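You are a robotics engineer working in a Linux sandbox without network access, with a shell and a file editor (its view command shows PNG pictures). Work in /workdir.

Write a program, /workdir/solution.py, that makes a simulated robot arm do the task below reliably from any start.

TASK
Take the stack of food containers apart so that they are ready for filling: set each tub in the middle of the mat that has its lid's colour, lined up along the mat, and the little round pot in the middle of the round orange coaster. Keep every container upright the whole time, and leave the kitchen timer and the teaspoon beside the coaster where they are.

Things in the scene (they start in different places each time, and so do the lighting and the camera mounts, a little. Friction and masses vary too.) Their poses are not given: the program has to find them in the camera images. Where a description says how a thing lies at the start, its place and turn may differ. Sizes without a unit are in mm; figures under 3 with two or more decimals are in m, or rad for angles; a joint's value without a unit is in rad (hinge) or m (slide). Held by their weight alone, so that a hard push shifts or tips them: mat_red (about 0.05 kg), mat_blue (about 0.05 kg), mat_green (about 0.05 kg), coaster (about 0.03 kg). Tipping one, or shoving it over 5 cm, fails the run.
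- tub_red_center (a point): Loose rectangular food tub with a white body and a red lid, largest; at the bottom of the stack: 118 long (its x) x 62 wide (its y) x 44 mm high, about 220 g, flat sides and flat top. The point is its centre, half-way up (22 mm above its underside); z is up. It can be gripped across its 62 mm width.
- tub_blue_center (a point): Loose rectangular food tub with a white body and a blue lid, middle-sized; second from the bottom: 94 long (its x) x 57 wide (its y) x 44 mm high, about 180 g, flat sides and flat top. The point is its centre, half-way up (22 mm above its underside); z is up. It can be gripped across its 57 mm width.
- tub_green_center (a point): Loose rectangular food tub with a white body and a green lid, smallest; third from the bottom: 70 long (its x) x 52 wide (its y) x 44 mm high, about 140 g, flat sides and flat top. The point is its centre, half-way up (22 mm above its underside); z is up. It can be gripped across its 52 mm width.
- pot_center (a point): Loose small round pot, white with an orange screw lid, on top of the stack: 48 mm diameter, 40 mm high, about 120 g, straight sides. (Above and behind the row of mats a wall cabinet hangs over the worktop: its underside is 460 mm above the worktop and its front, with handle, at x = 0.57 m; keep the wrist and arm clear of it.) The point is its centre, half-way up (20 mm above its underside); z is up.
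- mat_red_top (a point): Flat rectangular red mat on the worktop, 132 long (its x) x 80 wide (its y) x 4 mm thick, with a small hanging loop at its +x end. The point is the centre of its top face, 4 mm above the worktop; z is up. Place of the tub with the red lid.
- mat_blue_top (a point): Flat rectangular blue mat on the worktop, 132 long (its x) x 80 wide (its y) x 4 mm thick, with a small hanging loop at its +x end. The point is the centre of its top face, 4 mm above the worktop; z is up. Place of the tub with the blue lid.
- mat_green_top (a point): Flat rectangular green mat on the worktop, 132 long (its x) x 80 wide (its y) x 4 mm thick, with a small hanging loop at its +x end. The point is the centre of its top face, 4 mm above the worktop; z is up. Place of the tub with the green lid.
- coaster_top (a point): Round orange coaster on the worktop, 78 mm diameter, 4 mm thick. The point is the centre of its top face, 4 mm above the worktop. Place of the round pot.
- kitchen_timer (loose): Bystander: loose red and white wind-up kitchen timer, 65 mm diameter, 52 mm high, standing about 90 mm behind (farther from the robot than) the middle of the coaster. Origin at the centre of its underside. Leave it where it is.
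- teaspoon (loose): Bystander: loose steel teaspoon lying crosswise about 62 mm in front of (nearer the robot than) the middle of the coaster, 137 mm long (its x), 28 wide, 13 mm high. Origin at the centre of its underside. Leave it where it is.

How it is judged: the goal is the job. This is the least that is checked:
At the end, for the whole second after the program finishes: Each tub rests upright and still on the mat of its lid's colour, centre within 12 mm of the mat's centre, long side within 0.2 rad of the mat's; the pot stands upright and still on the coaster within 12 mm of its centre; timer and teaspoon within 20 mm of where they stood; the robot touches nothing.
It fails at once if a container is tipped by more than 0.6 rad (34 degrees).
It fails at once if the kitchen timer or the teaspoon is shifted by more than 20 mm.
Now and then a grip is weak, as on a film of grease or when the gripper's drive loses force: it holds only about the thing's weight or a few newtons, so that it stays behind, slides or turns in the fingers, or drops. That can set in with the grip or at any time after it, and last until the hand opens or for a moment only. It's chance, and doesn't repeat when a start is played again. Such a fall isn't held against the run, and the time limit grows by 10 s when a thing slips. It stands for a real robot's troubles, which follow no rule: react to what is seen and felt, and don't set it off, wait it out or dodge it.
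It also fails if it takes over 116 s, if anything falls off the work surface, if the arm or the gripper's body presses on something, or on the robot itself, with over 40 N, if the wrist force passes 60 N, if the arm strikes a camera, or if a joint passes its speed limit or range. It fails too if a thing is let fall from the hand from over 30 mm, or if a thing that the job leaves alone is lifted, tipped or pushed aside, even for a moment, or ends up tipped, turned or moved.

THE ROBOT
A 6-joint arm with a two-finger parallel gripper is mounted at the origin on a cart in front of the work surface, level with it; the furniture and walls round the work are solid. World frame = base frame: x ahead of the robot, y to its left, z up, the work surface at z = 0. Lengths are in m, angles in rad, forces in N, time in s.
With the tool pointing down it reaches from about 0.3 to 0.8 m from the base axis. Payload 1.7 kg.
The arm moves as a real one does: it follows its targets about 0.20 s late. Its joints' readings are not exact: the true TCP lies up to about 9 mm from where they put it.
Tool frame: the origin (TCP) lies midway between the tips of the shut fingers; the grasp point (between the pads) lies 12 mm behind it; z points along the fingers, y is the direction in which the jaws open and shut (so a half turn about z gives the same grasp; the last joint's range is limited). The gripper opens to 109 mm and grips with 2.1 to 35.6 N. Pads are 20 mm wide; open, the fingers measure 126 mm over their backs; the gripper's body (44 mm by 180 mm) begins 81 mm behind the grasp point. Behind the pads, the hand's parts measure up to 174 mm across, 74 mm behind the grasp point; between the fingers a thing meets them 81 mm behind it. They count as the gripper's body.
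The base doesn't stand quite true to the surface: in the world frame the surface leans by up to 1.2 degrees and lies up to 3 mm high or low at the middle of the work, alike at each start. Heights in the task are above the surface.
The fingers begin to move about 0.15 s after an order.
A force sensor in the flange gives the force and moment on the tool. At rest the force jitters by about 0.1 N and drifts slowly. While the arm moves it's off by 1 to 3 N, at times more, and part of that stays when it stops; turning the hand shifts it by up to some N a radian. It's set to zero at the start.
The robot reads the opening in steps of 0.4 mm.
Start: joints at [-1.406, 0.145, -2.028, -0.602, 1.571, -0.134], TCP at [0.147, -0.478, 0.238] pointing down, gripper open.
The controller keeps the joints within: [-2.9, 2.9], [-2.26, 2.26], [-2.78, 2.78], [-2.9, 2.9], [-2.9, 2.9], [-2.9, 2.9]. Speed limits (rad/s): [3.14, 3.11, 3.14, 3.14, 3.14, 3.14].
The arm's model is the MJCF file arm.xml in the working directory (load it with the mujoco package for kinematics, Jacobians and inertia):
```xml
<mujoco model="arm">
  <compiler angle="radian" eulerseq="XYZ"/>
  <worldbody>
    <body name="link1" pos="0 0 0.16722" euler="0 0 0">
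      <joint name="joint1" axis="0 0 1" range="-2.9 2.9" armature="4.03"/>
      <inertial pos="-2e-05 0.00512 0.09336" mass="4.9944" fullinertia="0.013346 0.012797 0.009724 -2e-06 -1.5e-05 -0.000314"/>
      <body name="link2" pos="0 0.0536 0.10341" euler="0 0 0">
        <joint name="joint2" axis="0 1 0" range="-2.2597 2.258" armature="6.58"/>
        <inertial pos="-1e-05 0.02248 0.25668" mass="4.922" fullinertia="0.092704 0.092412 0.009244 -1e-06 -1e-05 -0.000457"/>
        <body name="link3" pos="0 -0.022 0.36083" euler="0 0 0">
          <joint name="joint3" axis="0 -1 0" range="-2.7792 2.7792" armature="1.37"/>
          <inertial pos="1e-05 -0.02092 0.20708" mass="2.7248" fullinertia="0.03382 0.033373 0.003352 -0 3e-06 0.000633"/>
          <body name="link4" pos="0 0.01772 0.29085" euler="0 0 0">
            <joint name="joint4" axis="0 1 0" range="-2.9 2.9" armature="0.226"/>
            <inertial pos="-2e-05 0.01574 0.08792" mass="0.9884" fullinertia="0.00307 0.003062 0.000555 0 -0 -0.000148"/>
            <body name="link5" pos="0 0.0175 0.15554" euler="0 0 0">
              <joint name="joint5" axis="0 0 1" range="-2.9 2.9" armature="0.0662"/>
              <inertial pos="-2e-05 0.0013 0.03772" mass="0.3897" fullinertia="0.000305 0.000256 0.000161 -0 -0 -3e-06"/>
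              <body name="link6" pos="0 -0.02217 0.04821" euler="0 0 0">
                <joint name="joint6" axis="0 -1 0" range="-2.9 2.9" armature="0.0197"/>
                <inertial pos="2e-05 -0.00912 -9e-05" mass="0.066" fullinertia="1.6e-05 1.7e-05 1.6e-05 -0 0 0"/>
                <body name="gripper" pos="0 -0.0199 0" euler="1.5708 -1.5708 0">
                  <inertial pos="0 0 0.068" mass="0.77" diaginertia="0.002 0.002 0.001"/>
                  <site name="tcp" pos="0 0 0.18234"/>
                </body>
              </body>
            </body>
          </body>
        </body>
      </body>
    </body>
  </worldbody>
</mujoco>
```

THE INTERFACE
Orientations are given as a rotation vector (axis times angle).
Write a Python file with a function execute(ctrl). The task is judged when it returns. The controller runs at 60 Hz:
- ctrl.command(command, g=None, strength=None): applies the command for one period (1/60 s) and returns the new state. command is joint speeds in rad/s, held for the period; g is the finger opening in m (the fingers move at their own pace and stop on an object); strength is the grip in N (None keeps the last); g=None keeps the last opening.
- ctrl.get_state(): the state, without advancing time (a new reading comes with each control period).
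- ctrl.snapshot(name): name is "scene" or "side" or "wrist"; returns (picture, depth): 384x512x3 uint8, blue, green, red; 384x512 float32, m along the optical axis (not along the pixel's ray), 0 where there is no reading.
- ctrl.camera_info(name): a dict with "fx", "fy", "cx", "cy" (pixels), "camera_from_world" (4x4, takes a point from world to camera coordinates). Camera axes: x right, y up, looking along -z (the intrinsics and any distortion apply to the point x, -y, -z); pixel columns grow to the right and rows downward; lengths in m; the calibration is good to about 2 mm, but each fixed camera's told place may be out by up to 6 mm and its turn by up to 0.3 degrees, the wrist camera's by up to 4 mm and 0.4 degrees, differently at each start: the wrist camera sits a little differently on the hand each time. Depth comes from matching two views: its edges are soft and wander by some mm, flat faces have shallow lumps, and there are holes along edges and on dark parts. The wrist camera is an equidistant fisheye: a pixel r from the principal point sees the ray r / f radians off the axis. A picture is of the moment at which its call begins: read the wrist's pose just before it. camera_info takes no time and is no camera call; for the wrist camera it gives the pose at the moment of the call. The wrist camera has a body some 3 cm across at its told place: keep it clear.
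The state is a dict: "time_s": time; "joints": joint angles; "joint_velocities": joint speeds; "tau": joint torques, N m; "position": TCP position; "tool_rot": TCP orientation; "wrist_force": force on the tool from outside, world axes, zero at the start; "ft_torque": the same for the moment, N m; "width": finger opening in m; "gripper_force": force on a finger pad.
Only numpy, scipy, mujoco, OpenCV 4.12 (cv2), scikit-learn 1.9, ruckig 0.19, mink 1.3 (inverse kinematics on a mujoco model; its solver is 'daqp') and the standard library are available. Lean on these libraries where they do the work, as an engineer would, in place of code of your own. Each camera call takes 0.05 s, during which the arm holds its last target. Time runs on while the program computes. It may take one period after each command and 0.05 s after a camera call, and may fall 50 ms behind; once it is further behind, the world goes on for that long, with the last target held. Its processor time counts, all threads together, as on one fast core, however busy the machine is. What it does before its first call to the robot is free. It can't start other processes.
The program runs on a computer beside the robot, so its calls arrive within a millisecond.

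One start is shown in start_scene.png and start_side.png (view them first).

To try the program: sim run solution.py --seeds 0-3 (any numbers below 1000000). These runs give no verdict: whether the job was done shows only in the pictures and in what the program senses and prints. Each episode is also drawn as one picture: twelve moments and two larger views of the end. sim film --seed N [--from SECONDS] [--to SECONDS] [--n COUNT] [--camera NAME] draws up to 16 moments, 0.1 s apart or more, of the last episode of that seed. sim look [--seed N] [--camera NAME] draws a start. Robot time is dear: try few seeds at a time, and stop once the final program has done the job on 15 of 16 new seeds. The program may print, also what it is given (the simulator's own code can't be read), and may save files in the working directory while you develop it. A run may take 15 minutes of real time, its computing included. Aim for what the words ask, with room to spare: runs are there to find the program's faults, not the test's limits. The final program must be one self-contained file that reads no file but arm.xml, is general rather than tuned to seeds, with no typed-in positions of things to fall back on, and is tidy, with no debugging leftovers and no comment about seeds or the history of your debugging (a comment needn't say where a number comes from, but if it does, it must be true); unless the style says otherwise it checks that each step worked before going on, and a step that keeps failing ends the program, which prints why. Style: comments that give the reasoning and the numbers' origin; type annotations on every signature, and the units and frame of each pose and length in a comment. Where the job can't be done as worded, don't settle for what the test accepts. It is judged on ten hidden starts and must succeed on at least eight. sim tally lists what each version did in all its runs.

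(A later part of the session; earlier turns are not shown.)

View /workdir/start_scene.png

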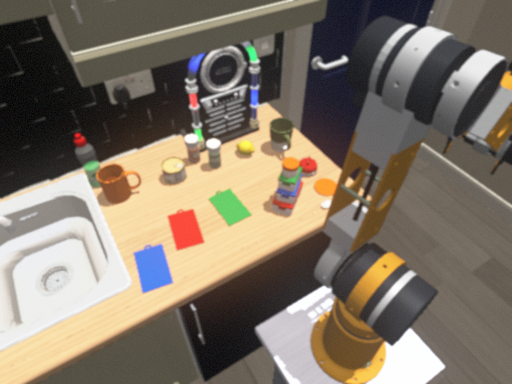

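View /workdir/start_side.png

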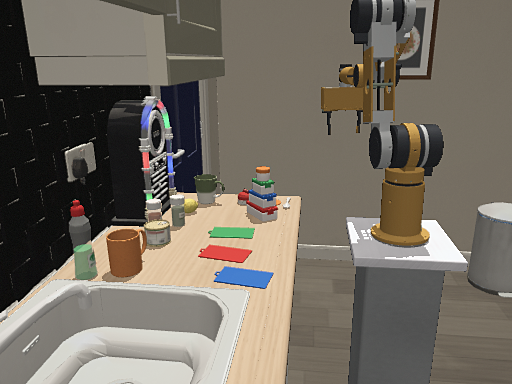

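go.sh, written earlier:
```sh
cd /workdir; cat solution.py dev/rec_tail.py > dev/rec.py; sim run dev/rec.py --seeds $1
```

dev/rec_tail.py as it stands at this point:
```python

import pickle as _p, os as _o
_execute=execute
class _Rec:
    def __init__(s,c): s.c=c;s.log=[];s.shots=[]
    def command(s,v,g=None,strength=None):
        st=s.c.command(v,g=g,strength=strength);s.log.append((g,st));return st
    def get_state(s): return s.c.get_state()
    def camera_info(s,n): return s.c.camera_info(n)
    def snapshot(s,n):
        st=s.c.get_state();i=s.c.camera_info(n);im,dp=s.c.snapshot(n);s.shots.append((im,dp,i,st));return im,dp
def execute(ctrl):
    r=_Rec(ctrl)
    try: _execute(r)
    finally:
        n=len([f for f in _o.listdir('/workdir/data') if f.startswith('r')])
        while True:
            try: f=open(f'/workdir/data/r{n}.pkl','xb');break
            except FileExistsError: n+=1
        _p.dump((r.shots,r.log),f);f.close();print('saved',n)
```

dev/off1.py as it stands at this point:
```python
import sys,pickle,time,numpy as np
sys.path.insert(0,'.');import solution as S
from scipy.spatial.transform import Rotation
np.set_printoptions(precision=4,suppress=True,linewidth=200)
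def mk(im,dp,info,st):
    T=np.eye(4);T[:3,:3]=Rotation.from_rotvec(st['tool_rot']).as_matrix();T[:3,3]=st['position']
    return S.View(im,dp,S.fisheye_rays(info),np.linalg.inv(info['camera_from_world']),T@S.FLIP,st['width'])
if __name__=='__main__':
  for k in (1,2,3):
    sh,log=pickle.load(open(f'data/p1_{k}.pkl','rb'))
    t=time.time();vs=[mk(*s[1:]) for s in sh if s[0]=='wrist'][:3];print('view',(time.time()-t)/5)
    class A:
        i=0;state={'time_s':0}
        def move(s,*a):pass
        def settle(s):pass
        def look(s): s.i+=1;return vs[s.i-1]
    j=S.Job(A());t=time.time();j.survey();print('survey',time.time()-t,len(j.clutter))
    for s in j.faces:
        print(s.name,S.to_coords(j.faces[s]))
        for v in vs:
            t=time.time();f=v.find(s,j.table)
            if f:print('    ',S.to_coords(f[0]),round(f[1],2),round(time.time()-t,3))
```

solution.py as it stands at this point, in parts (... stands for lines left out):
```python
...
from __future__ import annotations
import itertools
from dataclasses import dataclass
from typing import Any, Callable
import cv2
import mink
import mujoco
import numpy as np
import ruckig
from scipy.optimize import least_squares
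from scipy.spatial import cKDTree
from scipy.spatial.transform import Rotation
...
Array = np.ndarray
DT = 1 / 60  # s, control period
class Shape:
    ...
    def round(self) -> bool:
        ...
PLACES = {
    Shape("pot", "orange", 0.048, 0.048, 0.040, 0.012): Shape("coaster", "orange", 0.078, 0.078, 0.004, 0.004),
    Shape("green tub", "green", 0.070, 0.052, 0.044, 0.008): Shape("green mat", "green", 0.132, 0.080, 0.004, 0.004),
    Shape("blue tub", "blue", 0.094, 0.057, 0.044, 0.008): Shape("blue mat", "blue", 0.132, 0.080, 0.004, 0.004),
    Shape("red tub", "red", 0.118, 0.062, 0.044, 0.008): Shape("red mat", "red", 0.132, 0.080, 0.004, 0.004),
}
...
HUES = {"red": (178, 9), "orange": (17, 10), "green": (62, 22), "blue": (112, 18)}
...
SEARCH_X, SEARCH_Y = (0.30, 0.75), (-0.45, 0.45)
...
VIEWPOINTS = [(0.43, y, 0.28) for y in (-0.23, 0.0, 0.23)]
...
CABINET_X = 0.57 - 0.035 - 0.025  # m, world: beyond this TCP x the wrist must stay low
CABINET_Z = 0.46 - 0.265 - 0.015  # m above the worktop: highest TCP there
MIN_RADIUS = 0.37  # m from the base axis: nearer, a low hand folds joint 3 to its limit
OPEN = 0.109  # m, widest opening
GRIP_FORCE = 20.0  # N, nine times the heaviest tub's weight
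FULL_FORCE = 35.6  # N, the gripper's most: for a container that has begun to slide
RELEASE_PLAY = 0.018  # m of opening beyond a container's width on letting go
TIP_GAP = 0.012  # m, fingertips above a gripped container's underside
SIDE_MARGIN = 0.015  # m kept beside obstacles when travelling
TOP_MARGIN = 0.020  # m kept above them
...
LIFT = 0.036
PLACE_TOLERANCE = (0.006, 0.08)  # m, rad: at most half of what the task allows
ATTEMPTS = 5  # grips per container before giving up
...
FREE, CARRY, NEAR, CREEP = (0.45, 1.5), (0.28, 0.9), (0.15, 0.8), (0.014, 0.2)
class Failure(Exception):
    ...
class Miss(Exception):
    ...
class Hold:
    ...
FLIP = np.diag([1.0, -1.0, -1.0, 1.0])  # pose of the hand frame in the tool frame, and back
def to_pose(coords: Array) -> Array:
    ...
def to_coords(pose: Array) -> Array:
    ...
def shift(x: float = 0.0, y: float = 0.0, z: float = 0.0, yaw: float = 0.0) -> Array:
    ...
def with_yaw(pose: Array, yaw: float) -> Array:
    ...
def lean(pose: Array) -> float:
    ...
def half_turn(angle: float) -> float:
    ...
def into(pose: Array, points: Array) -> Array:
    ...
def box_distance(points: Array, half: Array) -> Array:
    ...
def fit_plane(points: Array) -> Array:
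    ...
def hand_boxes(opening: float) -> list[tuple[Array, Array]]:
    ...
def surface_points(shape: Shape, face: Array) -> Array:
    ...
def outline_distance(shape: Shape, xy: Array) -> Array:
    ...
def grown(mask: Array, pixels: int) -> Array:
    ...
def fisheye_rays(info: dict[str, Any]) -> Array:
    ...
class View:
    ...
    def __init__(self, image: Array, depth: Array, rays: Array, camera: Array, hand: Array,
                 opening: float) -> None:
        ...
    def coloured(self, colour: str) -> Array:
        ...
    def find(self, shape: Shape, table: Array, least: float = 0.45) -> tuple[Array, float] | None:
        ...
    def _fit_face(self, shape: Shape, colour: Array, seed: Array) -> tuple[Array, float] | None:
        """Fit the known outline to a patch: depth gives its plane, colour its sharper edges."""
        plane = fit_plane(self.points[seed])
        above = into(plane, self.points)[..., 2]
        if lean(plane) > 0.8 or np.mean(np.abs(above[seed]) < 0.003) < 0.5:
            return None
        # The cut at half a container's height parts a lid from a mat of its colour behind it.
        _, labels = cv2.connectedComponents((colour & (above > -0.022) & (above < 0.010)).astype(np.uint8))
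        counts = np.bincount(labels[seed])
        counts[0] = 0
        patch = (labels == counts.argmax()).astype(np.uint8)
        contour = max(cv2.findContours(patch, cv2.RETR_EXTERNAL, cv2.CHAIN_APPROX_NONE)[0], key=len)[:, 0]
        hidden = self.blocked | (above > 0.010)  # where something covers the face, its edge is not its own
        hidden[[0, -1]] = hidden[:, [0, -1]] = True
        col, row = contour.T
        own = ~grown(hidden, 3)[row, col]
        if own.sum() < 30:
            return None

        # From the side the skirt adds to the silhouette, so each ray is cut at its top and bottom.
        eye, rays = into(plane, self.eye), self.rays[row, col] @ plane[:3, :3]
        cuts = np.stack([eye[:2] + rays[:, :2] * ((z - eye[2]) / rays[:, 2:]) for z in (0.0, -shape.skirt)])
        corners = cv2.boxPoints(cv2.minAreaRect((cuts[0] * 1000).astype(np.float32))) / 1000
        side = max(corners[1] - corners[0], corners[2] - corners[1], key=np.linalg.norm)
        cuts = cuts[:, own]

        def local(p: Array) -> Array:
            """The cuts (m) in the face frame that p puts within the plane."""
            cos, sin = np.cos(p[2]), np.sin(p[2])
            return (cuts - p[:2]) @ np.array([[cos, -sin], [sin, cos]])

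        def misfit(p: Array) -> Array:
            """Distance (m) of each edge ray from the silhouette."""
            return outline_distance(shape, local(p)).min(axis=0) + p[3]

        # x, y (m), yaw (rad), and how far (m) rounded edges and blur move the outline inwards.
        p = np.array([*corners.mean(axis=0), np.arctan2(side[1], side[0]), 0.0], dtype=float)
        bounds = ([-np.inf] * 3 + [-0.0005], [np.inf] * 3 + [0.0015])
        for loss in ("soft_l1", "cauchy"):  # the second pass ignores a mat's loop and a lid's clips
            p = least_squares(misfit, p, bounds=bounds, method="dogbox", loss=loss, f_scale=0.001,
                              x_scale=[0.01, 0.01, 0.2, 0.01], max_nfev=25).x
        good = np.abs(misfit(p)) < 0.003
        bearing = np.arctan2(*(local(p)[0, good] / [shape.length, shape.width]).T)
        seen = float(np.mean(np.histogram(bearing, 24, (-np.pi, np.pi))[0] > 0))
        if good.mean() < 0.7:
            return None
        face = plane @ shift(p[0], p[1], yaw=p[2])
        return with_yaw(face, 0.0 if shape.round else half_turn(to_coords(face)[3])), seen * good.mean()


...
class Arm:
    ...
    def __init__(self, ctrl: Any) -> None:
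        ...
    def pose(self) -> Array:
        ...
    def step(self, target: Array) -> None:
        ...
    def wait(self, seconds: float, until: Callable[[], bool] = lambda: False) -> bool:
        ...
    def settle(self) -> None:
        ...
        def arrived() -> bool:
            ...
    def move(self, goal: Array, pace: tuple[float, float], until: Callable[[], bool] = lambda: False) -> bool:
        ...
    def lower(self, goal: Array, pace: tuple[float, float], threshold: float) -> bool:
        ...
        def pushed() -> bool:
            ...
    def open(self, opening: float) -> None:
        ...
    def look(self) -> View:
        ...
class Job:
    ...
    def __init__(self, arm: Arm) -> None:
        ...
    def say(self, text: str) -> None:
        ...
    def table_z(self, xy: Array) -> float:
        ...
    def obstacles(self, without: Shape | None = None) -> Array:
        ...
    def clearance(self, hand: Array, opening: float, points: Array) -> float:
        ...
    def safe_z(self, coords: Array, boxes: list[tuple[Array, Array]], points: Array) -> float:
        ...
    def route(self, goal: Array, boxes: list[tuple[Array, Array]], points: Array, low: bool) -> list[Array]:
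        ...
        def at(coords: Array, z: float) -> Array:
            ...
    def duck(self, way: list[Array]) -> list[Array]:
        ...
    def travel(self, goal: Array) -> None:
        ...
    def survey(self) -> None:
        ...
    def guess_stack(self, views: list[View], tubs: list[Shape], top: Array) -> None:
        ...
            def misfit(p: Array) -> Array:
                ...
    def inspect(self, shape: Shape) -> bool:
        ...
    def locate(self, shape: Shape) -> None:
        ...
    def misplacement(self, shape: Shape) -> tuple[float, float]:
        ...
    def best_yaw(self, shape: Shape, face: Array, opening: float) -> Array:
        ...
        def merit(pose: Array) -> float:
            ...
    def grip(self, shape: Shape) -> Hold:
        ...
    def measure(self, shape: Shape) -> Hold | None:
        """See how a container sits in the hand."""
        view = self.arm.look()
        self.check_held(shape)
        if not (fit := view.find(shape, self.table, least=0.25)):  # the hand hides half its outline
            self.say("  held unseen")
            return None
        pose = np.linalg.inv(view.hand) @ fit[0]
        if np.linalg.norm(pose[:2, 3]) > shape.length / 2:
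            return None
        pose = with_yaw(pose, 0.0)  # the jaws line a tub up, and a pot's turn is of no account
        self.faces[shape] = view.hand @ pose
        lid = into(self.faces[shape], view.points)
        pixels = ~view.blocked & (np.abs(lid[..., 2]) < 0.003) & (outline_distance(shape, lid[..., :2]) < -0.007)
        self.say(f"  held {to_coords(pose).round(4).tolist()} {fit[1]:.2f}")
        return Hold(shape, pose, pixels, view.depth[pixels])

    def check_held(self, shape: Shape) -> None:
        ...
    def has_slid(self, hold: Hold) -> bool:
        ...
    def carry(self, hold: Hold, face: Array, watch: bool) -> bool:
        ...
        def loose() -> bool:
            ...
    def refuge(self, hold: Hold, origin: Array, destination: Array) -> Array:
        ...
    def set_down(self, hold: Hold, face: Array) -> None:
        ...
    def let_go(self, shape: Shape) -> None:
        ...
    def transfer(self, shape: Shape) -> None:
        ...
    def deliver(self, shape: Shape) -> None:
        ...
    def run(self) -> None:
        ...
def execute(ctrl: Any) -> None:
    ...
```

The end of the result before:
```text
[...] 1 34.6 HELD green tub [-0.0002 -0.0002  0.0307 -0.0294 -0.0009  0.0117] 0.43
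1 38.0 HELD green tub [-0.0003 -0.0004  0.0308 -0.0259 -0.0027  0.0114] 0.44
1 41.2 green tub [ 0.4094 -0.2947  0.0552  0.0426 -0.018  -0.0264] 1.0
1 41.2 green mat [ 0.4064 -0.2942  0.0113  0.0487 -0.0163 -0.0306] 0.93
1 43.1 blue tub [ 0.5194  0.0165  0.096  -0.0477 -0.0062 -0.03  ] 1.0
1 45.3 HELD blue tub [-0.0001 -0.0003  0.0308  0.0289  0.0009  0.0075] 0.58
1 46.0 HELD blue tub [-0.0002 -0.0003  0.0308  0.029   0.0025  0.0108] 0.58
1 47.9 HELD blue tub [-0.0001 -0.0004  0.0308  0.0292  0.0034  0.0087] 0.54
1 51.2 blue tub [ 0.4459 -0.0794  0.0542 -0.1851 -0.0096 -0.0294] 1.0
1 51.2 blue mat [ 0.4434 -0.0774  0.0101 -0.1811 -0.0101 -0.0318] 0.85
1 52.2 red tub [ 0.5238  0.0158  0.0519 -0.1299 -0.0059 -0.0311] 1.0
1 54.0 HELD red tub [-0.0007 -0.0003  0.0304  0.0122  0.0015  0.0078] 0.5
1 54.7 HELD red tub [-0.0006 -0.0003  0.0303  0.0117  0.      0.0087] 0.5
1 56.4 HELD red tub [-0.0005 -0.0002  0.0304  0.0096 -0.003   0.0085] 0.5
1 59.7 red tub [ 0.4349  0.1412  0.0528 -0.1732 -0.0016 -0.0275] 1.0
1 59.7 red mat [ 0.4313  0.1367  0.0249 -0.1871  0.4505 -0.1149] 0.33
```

```bash
cd /workdir; cat > dev/edlib.py <<'E'
s=open('/workdir/solution.py').read()
def rep(a,b,n=1):
    global s
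    assert s.count(a)>=1,a
    if n==1: assert s.count(a)==1,a
    s=s.replace(a,b)
def between(a,b,new):
    global s
    i=s.index(a);j=s.index(b,i);s=s[:i]+new+s[j:]
def save(): open('/workdir/solution.py','w').write(s)
E
python - <<'E'
import sys;sys.path.insert(0,'dev')
from edlib import *
rep('''        pose = with_yaw(pose, 0.0)  # the jaws line a tub up, and a pot's turn is of no account
''','''        pose = with_yaw(pose, 0.0 if shape.round else half_turn(to_coords(pose)[3]))
''')
rep('''        if lean(plane) > 0.8 or np''','''        if lean(plane) > (0.8 if shape in PLACES else 0.1) or np''')
save()
E
sh dev/go.sh 14-17 | grep -v refit
```

```text
seed 14: stopped at 58.69 s: the program stopped with an error, or used up its computing time (58.69 s, 0.44 s of it while the program computed)
  peaks (forces smoothed over 0.04 s; joint_speed as a share of its limit): {'wrist_N': 13.13, 'joint_speed': 0.57}
  printed:
    Traceback (most recent call last):
      File "/workdir/dev/rec.py", line 805, in execute
        _p.dump((r.shots,r.log),f);f.close();print('saved',n)
        ~~~~~~~^^^^^^^^^^^^^^^^^^^
    OSError: [Errno 27] File too large
       5.8 s    coaster [0.4336, 0.1643, 0.0115, -0.0, 0.0022, -0.028] 1.00
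       6.8 s    red mat [0.5072, 0.032, 0.0141, 0.1427, -0.0019, -0.0326] 0.93
       7.9 s    green mat [0.4221, -0.1494, 0.0129, 0.0039, -0.0061, -0.0315] 0.93
       9.2 s    blue mat [0.485, -0.3087, 0.0163, 0.0841, -0.0111, -0.0316] 0.93
      12.1 s    pot [0.5297, 0.2857, 0.1824, 0.0, 0.0054, -0.0232] 1.00
      12.1 s    grip gap 0.0162 play 0.034
      14.9 s    width 0.0476 force 20.0
      14.9 s    held [-0.0013, -0.0002, 0.0258, -0.0, -0.0024, 0.0107] 0.50
      14.9 s    place gap 0.0413 yaw 0.00
      19.7 s    held [-0.0012, -0.0004, 0.0258, -0.0, 0.0001, 0.0112] 0.58
      21.4 s    touched True at -0.0012
      22.9 s    pot [0.435, 0.165, 0.0515, -0.0, 0.0022, -0.0258] 1.00
      22.9 s  pot: in place, 2.8 mm and 0.007 rad off
      24.7 s    green tub [0.5331, 0.2883, 0.1421, 1.0968, 0.0004, -0.0229] 1.00
      24.7 s    grip gap 0.0161 play 0.034
      26.8 s    width 0.0521 force 20.0
      26.8 s    held [0.0001, -0.0005, 0.0303, 0.0014, -0.0012, 0.0088] 0.42
      26.8 s    place gap 0.1462 yaw 0.00
      31.7 s    held [0.0001, -0.0006, 0.0303, -0.0041, -0.0024, 0.0095] 0.47
      33.4 s    touched True at -0.0014
      35.2 s    green tub [0.4224, -0.1499, 0.0566, 0.011, -0.0072, -0.0282] 1.00
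      35.2 s  green tub: in place, 2.0 mm and 0.008 rad off
      36.9 s    blue tub [0.532, 0.2858, 0.0978, 1.1887, 0.0015, -0.0252] 1.00
      36.9 s    grip gap 0.0158 play 0.034
      39.1 s    width 0.0569 force 20.0
      39.1 s    held [0.0003, -0.0006, 0.0305, 0.0004, 0.0004, 0.0069] 0.58
      39.1 s    place gap 0.0764 yaw 0.08
      44.3 s    held [0.0004, -0.0007, 0.0304, -0.003, -0.0008, 0.0069] 0.58
      46.0 s    touched True at -0.0010
      47.7 s    blue tub [0.4853, -0.3095, 0.06, 0.0874, -0.0111, -0.0305] 1.00
      47.7 s  blue tub: in place, 2.2 mm and 0.002 rad off
      49.8 s    red tub [0.5337, 0.2861, 0.0537, 1.2835, 0.0008, -0.0281] 1.00
      49.8 s    grip gap 0.0177 play 0.034
      51.7 s    width 0.0618 force 20.0
      51.7 s    held [0.0001, -0.0006, 0.0301, -0.0003, 0.0027, 0.005] 0.50
      51.7 s    place gap 0.0428 yaw 0.14
      55.3 s    held [0.0004, -0.0006, 0.0301, -0.0039, 0.0045, 0.0053] 0.50
      56.9 s    touched True at -0.0010
      58.6 s    red tub [0.5073, 0.0318, 0.0579, 0.142, -0.0007, -0.0318] 1.00
      58.6 s  red tub: in place, 1.5 mm and 0.001 rad off
      58.6 s  done
seed 15: stopped at 59.93 s: the program stopped with an error, or used up its computing time (59.93 s, 0.4 s of it while the program computed)
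  peaks (forces smoothed over 0.04 s; joint_speed as a share of its limit): {'wrist_N': 14.8, 'joint_speed': 0.58}
  printed:
    Traceback (most recent call last):
      File "/workdir/dev/rec.py", line 805, in execute
        _p.dump((r.shots,r.log),f);f.close();print('saved',n)
        ~~~~~~~^^^^^^^^^^^^^^^^^^^
    OSError: [Errno 27] File too large
       5.4 s    red mat [0.503, 0.315, 0.0137, -0.1845, 0.0056, -0.0212] 0.93
       6.6 s    coaster [0.4321, 0.2037, 0.012, 0.0, 0.0048, -0.0224] 1.00
       9.7 s    green mat [0.5221, -0.1364, 0.0164, 0.1532, -0.0063, -0.0245] 0.93
      10.7 s    blue mat [0.4465, -0.2876, 0.0158, -0.0644, -0.0097, -0.0235] 0.93
      12.8 s    pot [0.4998, 0.0113, 0.1836, 0.0, -0.0044, -0.0178] 1.00
      12.8 s    grip gap 0.0183 play 0.034
      15.2 s    width 0.0476 force 20.0
      15.2 s    held [-0.0017, 0.0041, 0.0266, -0.0, 0.0021, 0.003] 0.62
      15.2 s    place gap 0.0496 yaw 0.00
      19.3 s    held [-0.0016, 0.0042, 0.0266, -0.0, 0.0025, 0.0025] 0.58
      21.0 s    touched True at -0.0004
      22.6 s    pot [0.4324, 0.2048, 0.0521, -0.0, 0.0051, -0.0207] 1.00
      22.6 s  pot: in place, 1.9 mm and 0.004 rad off
      24.4 s    green tub [0.4978, 0.0105, 0.1431, 0.4422, -0.0031, -0.0187] 1.00
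      24.4 s    grip gap 0.0176 play 0.034
      26.6 s    width 0.0521 force 20.0
      26.6 s    held [0.0003, 0.0038, 0.0307, 0.0027, 0.0049, 0.0118] 0.46
      26.6 s    place gap 0.0345 yaw 0.15
      29.9 s    held [0.0002, 0.0037, 0.0307, 0.002, 0.0065, 0.0104] 0.48
      31.5 s    touched True at -0.0004
      33.2 s    green tub [0.522, -0.137, 0.0602, 0.1515, -0.0056, -0.0191] 1.00
      33.2 s  green tub: in place, 1.7 mm and 0.006 rad off
      34.7 s    blue tub [0.4981, 0.0102, 0.0989, 0.3784, -0.0059, -0.0246] 1.00
      34.7 s    grip gap 0.0160 play 0.034
      36.9 s    width 0.0569 force 20.0
      36.9 s    held [0.0004, 0.0038, 0.0308, 0.0015, 0.0091, 0.0094] 0.54
      36.9 s    place gap 0.0728 yaw -0.06
      40.7 s    held [0.0005, 0.0038, 0.0308, -0.0033, 0.0092, 0.0094] 0.54
      42.3 s    touched True at -0.0003
      44.0 s    blue tub [0.4464, -0.2885, 0.0596, -0.063, -0.0103, -0.0219] 1.00
      44.0 s  blue tub: in place, 1.9 mm and 0.004 rad off
      45.5 s    red tub [0.4988, 0.0116, 0.0546, 0.3213, -0.0042, -0.0227] 1.00
      45.5 s    grip gap 0.0600 play 0.034
      47.3 s    width 0.0618 force 20.0
      47.3 s    held [0.0001, 0.0038, 0.0304, 0.0009, 0.0044, 0.0066] 0.54
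      47.3 s    place gap 0.0368 yaw -0.18
      47.4 s  red tub: the grip is weak, putting it down to grip afresh
      47.5 s    held [0.0002, 0.0038, 0.0305, 0.0007, 0.0062, 0.0064] 0.54
      47.5 s    held [0.0002, 0.0037, 0.0307, 0.0014, 0.0055, 0.0068] 0.54
      49.4 s    touched False at -0.0083
      51.3 s    red tub [0.4977, 0.0148, 0.0545, 0.3211, -0.0048, -0.0241] 1.00
      51.3 s    grip gap 0.0624 play 0.034
      53.1 s    width 0.0618 force 20.0
      53.1 s    held [-0.0002, 0.0038, 0.0304, 0.0013, 0.004, 0.0075] 0.54
      53.1 s    place gap 0.0366 yaw -0.18
      56.7 s    held [0.0003, 0.0038, 0.0304, -0.0001, 0.0067, 0.0066] 0.54
      58.4 s    touched True at -0.0002
      59.9 s    red tub [0.5023, 0.3166, 0.0576, -0.1888, 0.0048, -0.0213] 1.00
      59.9 s  red tub: in place, 1.9 mm and 0.004 rad off
      59.9 s  done
seed 16: stopped at 53.98 s: the program stopped with an error, or used up its computing time (53.98 s, 0.23 s of it while the program computed)
  peaks (forces smoothed over 0.04 s; joint_speed as a share of its limit): {'wrist_N': 13.16, 'joint_speed': 0.47}
  printed:
    Traceback (most recent call last):
      File "/workdir/dev/rec.py", line 805, in execute
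        _p.dump((r.shots,r.log),f);f.close();print('saved',n)
        ~~~~~~~^^^^^^^^^^^^^^^^^^^
    OSError: [Errno 27] File too large
       5.8 s    red mat [0.4504, 0.2783, 0.0118, -0.0642, 0.0013, -0.0262] 0.93
       6.9 s    coaster [0.4377, 0.1426, 0.0116, -0.0, -0.0061, -0.0255] 1.00
       7.8 s    green mat [0.4632, 0.0249, 0.013, 0.1917, -0.0089, -0.0296] 0.93
      10.8 s    blue mat [0.4721, -0.2723, 0.0157, 0.1406, -0.015, -0.0279] 0.93
      12.6 s    pot [0.465, -0.1423, 0.1832, -0.0, -0.0129, -0.0253] 1.00
      12.6 s    grip gap 0.0164 play 0.034
      14.6 s    width 0.0476 force 20.0
      14.6 s    held [-0.0003, 0.0011, 0.0266, 0.0, 0.0046, 0.0059] 0.54
      14.6 s    place gap 0.0485 yaw 0.00
      19.1 s    held [-0.0003, 0.0012, 0.0266, 0.0, 0.004, 0.005] 0.50
      20.8 s    touched True at -0.0005
      22.4 s    pot [0.4387, 0.1437, 0.0518, 0.0, -0.0036, -0.0236] 1.00
      22.4 s  pot: in place, 2.3 mm and 0.003 rad off
      24.3 s    green tub [0.4684, -0.1415, 0.1427, -0.0361, -0.0113, -0.0244] 1.00
      24.3 s    grip gap 0.0169 play 0.034
      26.5 s    width 0.0521 force 20.0
      26.5 s    held [-0.0002, 0.0009, 0.0307, -0.0017, 0.0053, 0.0042] 0.46
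      26.5 s    place gap 0.0481 yaw 0.19
      30.2 s    held [0.0002, 0.0009, 0.0307, -0.0033, 0.0052, 0.0063] 0.43
      31.8 s    touched True at -0.0007
      33.6 s    green tub [0.4633, 0.0251, 0.0567, 0.1926, -0.0076, -0.0285] 1.00
      33.6 s  green tub: in place, 1.2 mm and 0.002 rad off
      35.0 s    blue tub [0.4711, -0.1416, 0.0985, -0.0767, -0.0101, -0.0273] 1.00
      35.0 s    grip gap 0.0170 play 0.034
      37.2 s    width 0.0569 force 20.0
      37.2 s    held [-0.0001, 0.0009, 0.0308, -0.0014, 0.0033, 0.0079] 0.58
      37.2 s    place gap 0.0494 yaw 0.14
      39.6 s    held [-0.0, 0.001, 0.0308, -0.002, 0.0021, 0.0072] 0.58
      41.3 s    touched True at -0.0003
      43.0 s    blue tub [0.4722, -0.2736, 0.0595, 0.1379, -0.0167, -0.0289] 1.00
      43.0 s  blue tub: in place, 2.5 mm and 0.003 rad off
      44.1 s    red tub [0.4694, -0.1425, 0.0542, -0.0589, -0.0093, -0.0283] 1.00
      44.1 s    grip gap 0.0391 play 0.034
      45.9 s    width 0.0618 force 20.0
      45.9 s    held [-0.0004, 0.001, 0.0304, -0.0007, 0.0023, 0.0063] 0.50
      45.9 s    place gap 0.0564 yaw -0.06
      50.7 s    held [0.0001, 0.0009, 0.0304, 0.0001, 0.0042, 0.0076] 0.50
      52.4 s    touched True at -0.0004
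      53.9 s    red tub [0.4503, 0.2794, 0.0557, -0.0682, 0.0026, -0.0246] 1.00
      53.9 s  red tub: in place, 1.6 mm and 0.004 rad off
      53.9 s  done
seed 17: stopped at 53.42 s: the program stopped with an error, or used up its computing time (53.42 s, 0.27 s of it while the program computed)
  peaks (forces smoothed over 0.04 s; joint_speed as a share of its limit): {'wrist_N': 15.19, 'joint_speed': 0.55}
  printed:
    Traceback (most recent call last):
      File "/workdir/dev/rec.py", line 805, in execute
        _p.dump((r.shots,r.log),f);f.close();print('saved',n)
        ~~~~~~~^^^^^^^^^^^^^^^^^^^
    OSError: [Errno 27] File too large
       5.4 s    red mat [0.48, 0.3082, 0.0137, -0.0581, -0.0012, -0.0274] 0.93
       6.5 s    green mat [0.4013, 0.191, 0.0117, -0.1901, -0.0044, -0.0287] 0.93
       9.6 s    coaster [0.4231, -0.1481, 0.0142, -0.0, -0.0147, -0.0304] 1.00
      10.6 s    blue mat [0.502, -0.2701, 0.0177, 0.0397, -0.0157, -0.0303] 0.93
      12.8 s    pot [0.4272, 0.0348, 0.1821, -0.0, -0.0067, -0.0262] 1.00
      12.8 s    grip gap 0.0183 play 0.034
      14.7 s    width 0.0476 force 20.0
      14.7 s    held [-0.0006, 0.0011, 0.0261, 0.0, -0.0018, 0.004] 0.54
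      14.7 s    place gap 0.0491 yaw -0.00
      18.8 s    held [-0.0006, 0.0011, 0.0261, 0.0, -0.0041, 0.0037] 0.58
      20.4 s    touched True at -0.0008
      22.0 s    pot [0.424, -0.1492, 0.0543, 0.0, -0.0106, -0.0253] 1.00
      22.0 s  pot: in place, 2.7 mm and 0.008 rad off
      23.7 s    green tub [0.4277, 0.0365, 0.1415, 0.2406, -0.0122, -0.0269] 1.00
      23.7 s    grip gap 0.0165 play 0.034
      25.9 s    width 0.0521 force 19.9
      25.9 s    held [-0.0001, 0.0009, 0.0305, 0.0055, 0.0054, 0.0105] 0.50
      25.9 s    place gap 0.0459 yaw -0.19
      29.6 s    held [0.0023, 0.0008, 0.0305, 0.0135, 0.0093, 0.0118] 0.43
      31.2 s    touched True at -0.0009
      32.9 s    green tub [0.3988, 0.1926, 0.0553, -0.2033, -0.0031, -0.0261] 1.00
      32.9 s  green tub: in place, 2.2 mm and 0.013 rad off
      34.4 s    blue tub [0.4283, 0.0349, 0.0972, 0.1758, -0.007, -0.0301] 1.00
      34.4 s    grip gap 0.0164 play 0.034
      36.6 s    width 0.0569 force 20.0
      36.6 s    held [-0.0004, 0.0009, 0.0306, 0.0015, 0.0017, 0.011] 0.46
      36.6 s    place gap 0.0460 yaw 0.04
      40.0 s    held [-0.0004, 0.001, 0.0306, -0.0024, -0.0001, 0.0113] 0.49
      41.7 s    touched True at -0.0006
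      43.4 s    blue tub [0.5019, -0.2712, 0.0614, 0.0375, -0.0157, -0.0294] 1.00
      43.4 s  blue tub: in place, 2.3 mm and 0.002 rad off
      44.9 s    red tub [0.4299, 0.0341, 0.0529, 0.114, -0.0065, -0.0313] 1.00
      44.9 s    grip gap 0.0623 play 0.034
      46.8 s    width 0.0618 force 20.0
      46.8 s    held [-0.0008, 0.0009, 0.0303, 0.0006, 0.0017, 0.0099] 0.50
      46.8 s    place gap 0.0516 yaw -0.06
      50.1 s    held [-0.0007, 0.0008, 0.0303, 0.0023, 0.0016, 0.0092] 0.50
      51.8 s    touched True at -0.0005
      53.4 s    red tub [0.4802, 0.3095, 0.0575, -0.0638, 0.0011, -0.027] 1.00
      53.4 s  red tub: in place, 2.0 mm and 0.006 rad off
      53.4 s  done
seed 14 drawn, picture: /workdir/pics/film_10_14.png
seed 15 drawn, picture: /workdir/pics/film_10_15.png
seed 16 drawn, picture: /workdir/pics/film_10_16.png
seed 17 drawn, picture: /workdir/pics/film_10_17.png
4 run
```

```bash
cd /workdir; rm data/r[2-9].pkl; python - <<'E'
s=open('dev/rec_tail.py').read()
s=s.replace("s.log=[];s.shots=[]","s.log=[];s.shots=[];s.full=False")
s=s.replace("def camera_info(s,n): return","def camera_info(s,n): s.full=True; return")
s=s.replace("s.shots.append((im,dp,i,st));return im,dp","s.full and s.shots.append((im,dp,i,st));s.full=False;return im,dp")
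s=s.replace("_p.dump((r.shots,r.log),f)","_p.dump(([(cv2.imencode('.png',a)[1],cv2.imencode('.png',(b*1e4).clip(0,65535).astype('uint16'))[1],c,d) for a,b,c,d in r.shots],r.log),f)")
open('dev/rec_tail.py','w').write(s)
s=open('dev/off1.py').read()
s=s.replace("if __name__","""def load(r):
    import cv2
    sh,log=pickle.load(open(f'data/r{r}.pkl','rb'))
    if sh[0][0].ndim<3: sh=[(cv2.imdecode(a,1),cv2.imdecode(b,-1).astype('float32')/1e4,c,d) for a,b,c,d in sh]
    return sh,log
if __name__""")
open('dev/off1.py','w').write(s)
E
sh dev/go.sh 24-26 | grep -v -e ' held' -e width
```

```text
seed 24: ran (59.08 s, 0.76 s of it while the program computed)
  peaks (forces smoothed over 0.04 s; joint_speed as a share of its limit): {'wrist_N': 11.59, 'joint_speed': 0.6}
  printed:
       5.9 s    blue mat [0.4189, 0.1406, 0.0082, -0.1639, -0.0004, -0.0318] 0.93
       7.0 s    coaster [0.4356, -0.0265, 0.0095, -0.0, -0.005, -0.031] 1.00
       8.1 s    red mat [0.5073, -0.1348, 0.0124, 0.0038, -0.0058, -0.0334] 0.93
       9.1 s    green mat [0.4587, -0.2473, 0.0121, 0.0432, -0.0091, -0.0326] 0.93
      11.8 s    pot [0.517, 0.2996, 0.1793, -0.0, 0.0017, -0.027] 1.00
      11.8 s    grip gap 0.0160 play 0.034
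      14.2 s    place gap 0.0497 yaw 0.00
      20.7 s    touched True at -0.0023
      22.3 s    pot [0.4355, -0.0263, 0.0496, -0.0, -0.003, -0.0267] 1.00
      22.3 s    coaster refit [0.0, -0.0, -0.0001, 0.0, 0.0012, -0.0028] 0.92
      22.3 s  pot: in place, 1.2 mm and 0.007 rad off
      24.3 s    green tub [0.5152, 0.299, 0.1388, 0.0948, 0.0021, -0.0242] 1.00
      24.3 s    grip gap 0.0156 play 0.034
      26.5 s    place gap 0.1279 yaw 0.04
      33.7 s    touched True at -0.0006
      35.5 s    green tub [0.4588, -0.2482, 0.0559, 0.0381, -0.008, -0.0279] 1.00
      35.5 s    green mat refit [0.0, -0.0001, -0.0001, -0.0013, 0.0002, 0.0008] 0.93
      35.5 s  green tub: in place, 1.8 mm and 0.004 rad off
      37.9 s    blue tub [0.5144, 0.3004, 0.0947, 0.1024, 0.0074, -0.0282] 1.00
      37.9 s    grip gap 0.0141 play 0.034
      40.1 s    place gap 0.0775 yaw -0.16
      45.2 s    touched True at -0.0007
      46.9 s    blue tub [0.4192, 0.1417, 0.0521, -0.1712, 0.0021, -0.0313] 1.00
      46.9 s    blue mat refit [-0.0, -0.0001, -0.0, -0.0017, 0.0022, 0.0003] 0.51
      46.9 s  blue tub: in place, 2.2 mm and 0.006 rad off
      48.0 s    red tub [0.5141, 0.3004, 0.0505, 0.0618, 0.0044, -0.0301] 1.00
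      48.0 s    grip gap 0.0651 play 0.034
      49.8 s    place gap 0.0297 yaw 0.00
      55.7 s    touched True at -0.0005
      57.4 s    red tub [0.5073, -0.1352, 0.0563, 0.0019, -0.0057, -0.0322] 1.00
      57.4 s  red tub: in place, 1.6 mm and 0.002 rad off
      57.4 s  done
    saved 3
seed 25: ran (56.83 s, 0.57 s of it while the program computed)
  peaks (forces smoothed over 0.04 s; joint_speed as a share of its limit): {'wrist_N': 16.47, 'joint_speed': 0.72}
  printed:
       5.4 s    blue mat [0.519, 0.2832, 0.0127, 0.1145, 0.0048, -0.031] 0.93
       6.8 s    coaster [0.4284, 0.1537, 0.0106, -0.0, 0.0056, -0.0295] 1.00
       9.5 s    red mat [0.3973, -0.1476, 0.0113, -0.0512, -0.0067, -0.0343] 0.93
      10.5 s    green mat [0.5069, -0.2585, 0.0154, 0.0162, -0.0048, -0.0342] 0.93
      12.6 s    pot [0.4499, 0.0346, 0.1806, 0.0, 0.0015, -0.0304] 1.00
      12.6 s    grip gap 0.0188 play 0.034
      14.8 s    place gap 0.0249 yaw -0.59
      21.4 s    touched True at -0.0011
      22.9 s    pot [0.4296, 0.1551, 0.0504, -0.0, 0.0041, -0.0296] 1.00
      22.9 s    coaster refit [0.002, 0.0003, -0.0003, 0.0, -0.0023, -0.0031] 0.83
      22.9 s  pot: in place, 1.4 mm and 0.003 rad off
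      25.1 s    green tub [0.4509, 0.0346, 0.14, 0.7713, 0.0005, -0.0279] 1.00
      25.1 s    grip gap 0.0160 play 0.034
      27.3 s    place gap 0.0667 yaw 0.02
      33.1 s    touched True at -0.0008
      34.8 s    green tub [0.5072, -0.2588, 0.0593, 0.0094, -0.0041, -0.0308] 1.00
      34.8 s    green mat refit [0.0001, -0.0, -0.0, 0.0011, -0.0015, 0.0004] 0.93
      34.8 s  green tub: in place, 1.8 mm and 0.008 rad off
      36.5 s    blue tub [0.4503, 0.0306, 0.0957, 0.8334, 0.001, -0.0273] 1.00
      36.5 s    grip gap 0.0167 play 0.034
      38.7 s    place gap 0.0504 yaw 0.11
      44.4 s    touched True at -0.0008
      46.1 s    blue tub [0.5192, 0.2849, 0.0564, 0.118, 0.0033, -0.0293] 1.00
      46.1 s    blue mat refit [-0.0, 0.0002, -0.0001, 0.0013, 0.0016, -0.0001] 0.51
      46.1 s  blue tub: in place, 2.4 mm and 0.004 rad off
      47.5 s    red tub [0.4519, 0.0308, 0.0514, 0.8123, -0.0004, -0.0288] 1.00
      47.5 s    grip gap 0.0520 play 0.034
      49.4 s    place gap 0.0750 yaw -0.05
      53.5 s    touched True at -0.0009
      55.2 s    red tub [0.3969, -0.1477, 0.0551, -0.0548, -0.0031, -0.0331] 1.00
      55.2 s  red tub: in place, 1.2 mm and 0.004 rad off
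      55.2 s  done
    saved 2
seed 26: ran (68.6 s, 0.85 s of it while the program computed)
  peaks (forces smoothed over 0.04 s; joint_speed as a share of its limit): {'wrist_N': 14.09, 'joint_speed': 0.47}
  printed:
       5.9 s    blue mat [0.4404, 0.289, 0.0097, -0.1382, 0.0067, -0.0268] 0.93
       7.0 s    red mat [0.4429, 0.165, 0.01, 0.0809, 0.0019, -0.0276] 0.93
       7.9 s    green mat [0.4682, 0.0438, 0.0112, -0.1043, -0.0004, -0.0296] 0.93
      11.0 s    coaster [0.4551, -0.274, 0.0135, 0.0, -0.0089, -0.0236] 1.00
      12.7 s    pot [0.465, -0.1306, 0.1814, -0.0, -0.006, -0.0241] 1.00
      12.7 s    grip gap 0.0182 play 0.034
      14.6 s    place gap 0.0263 yaw -0.39
      14.7 s  pot: the grip is weak, putting it down to grip afresh
      16.7 s    touched False at -0.0081
      18.5 s    pot [0.4648, -0.1299, 0.1814, -0.0, -0.0066, -0.0257] 1.00
      18.5 s    grip gap 0.0187 play 0.034
      20.6 s    place gap 0.0260 yaw -0.39
      26.1 s    touched True at -0.0001
      27.9 s    pot [0.4557, -0.2751, 0.0537, -0.0, -0.0068, -0.0253] 1.00
      27.9 s    coaster refit [0.0006, 0.0014, -0.0001, -0.0, 0.0008, -0.0063] 1.00
      27.9 s  pot: in place, 3.0 mm and 0.005 rad off
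      29.5 s    green tub [0.4701, -0.1313, 0.1411, 0.1471, -0.0083, -0.0262] 1.00
      29.5 s    grip gap 0.0152 play 0.034
      31.7 s    place gap 0.0523 yaw -0.10
      37.0 s    touched True at -0.0018
      38.7 s    green tub [0.4679, 0.0444, 0.0552, -0.1078, -0.0037, -0.0249] 1.00
      38.7 s    green mat refit [-0.0003, 0.0001, -0.0001, 0.0009, 0.0002, -0.0008] 0.93
      38.7 s  green tub: in place, 1.4 mm and 0.007 rad off
      40.3 s    blue tub [0.4702, -0.1311, 0.0968, 0.1733, -0.0065, -0.0261] 1.00
      40.3 s    grip gap 0.0141 play 0.034
      42.5 s    place gap 0.1151 yaw -0.14
      44.2 s  blue tub: the grip is weak, putting it down to grip afresh
      47.6 s    touched True at -0.0011
      49.1 s    blue tub [0.4517, 0.1387, 0.0544, 0.0327, 0.0038, -0.0254] 1.00
      49.1 s    grip gap 0.0110 play 0.024
      51.2 s    place gap 0.1155 yaw -0.14
      54.9 s    touched True at -0.0001
      56.4 s    blue tub [0.4405, 0.2905, 0.0537, -0.1396, 0.0061, -0.0246] 1.00
      56.4 s    blue mat refit [-0.0004, 0.0002, -0.0001, -0.0016, -0.0009, 0.0004] 0.51
      56.4 s  blue tub: in place, 2.3 mm and 0.002 rad off
      58.3 s    red tub [0.4676, -0.1313, 0.0524, 0.2248, -0.0065, -0.0277] 1.00
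      58.3 s    grip gap 0.0585 play 0.034
      60.1 s    place gap 0.0353 yaw 0.08
      65.3 s    touched True at -0.0002
      66.8 s    red tub [0.4426, 0.1658, 0.0541, 0.079, 0.0024, -0.0281] 1.00
      66.8 s  red tub: in place, 1.3 mm and 0.002 rad off
      66.8 s  done
    saved 4
seed 24 drawn, picture: /workdir/pics/film_13_24.png
seed 25 drawn, picture: /workdir/pics/film_13_25.png
seed 26 drawn, picture: /workdir/pics/film_13_26.png
3 run
```

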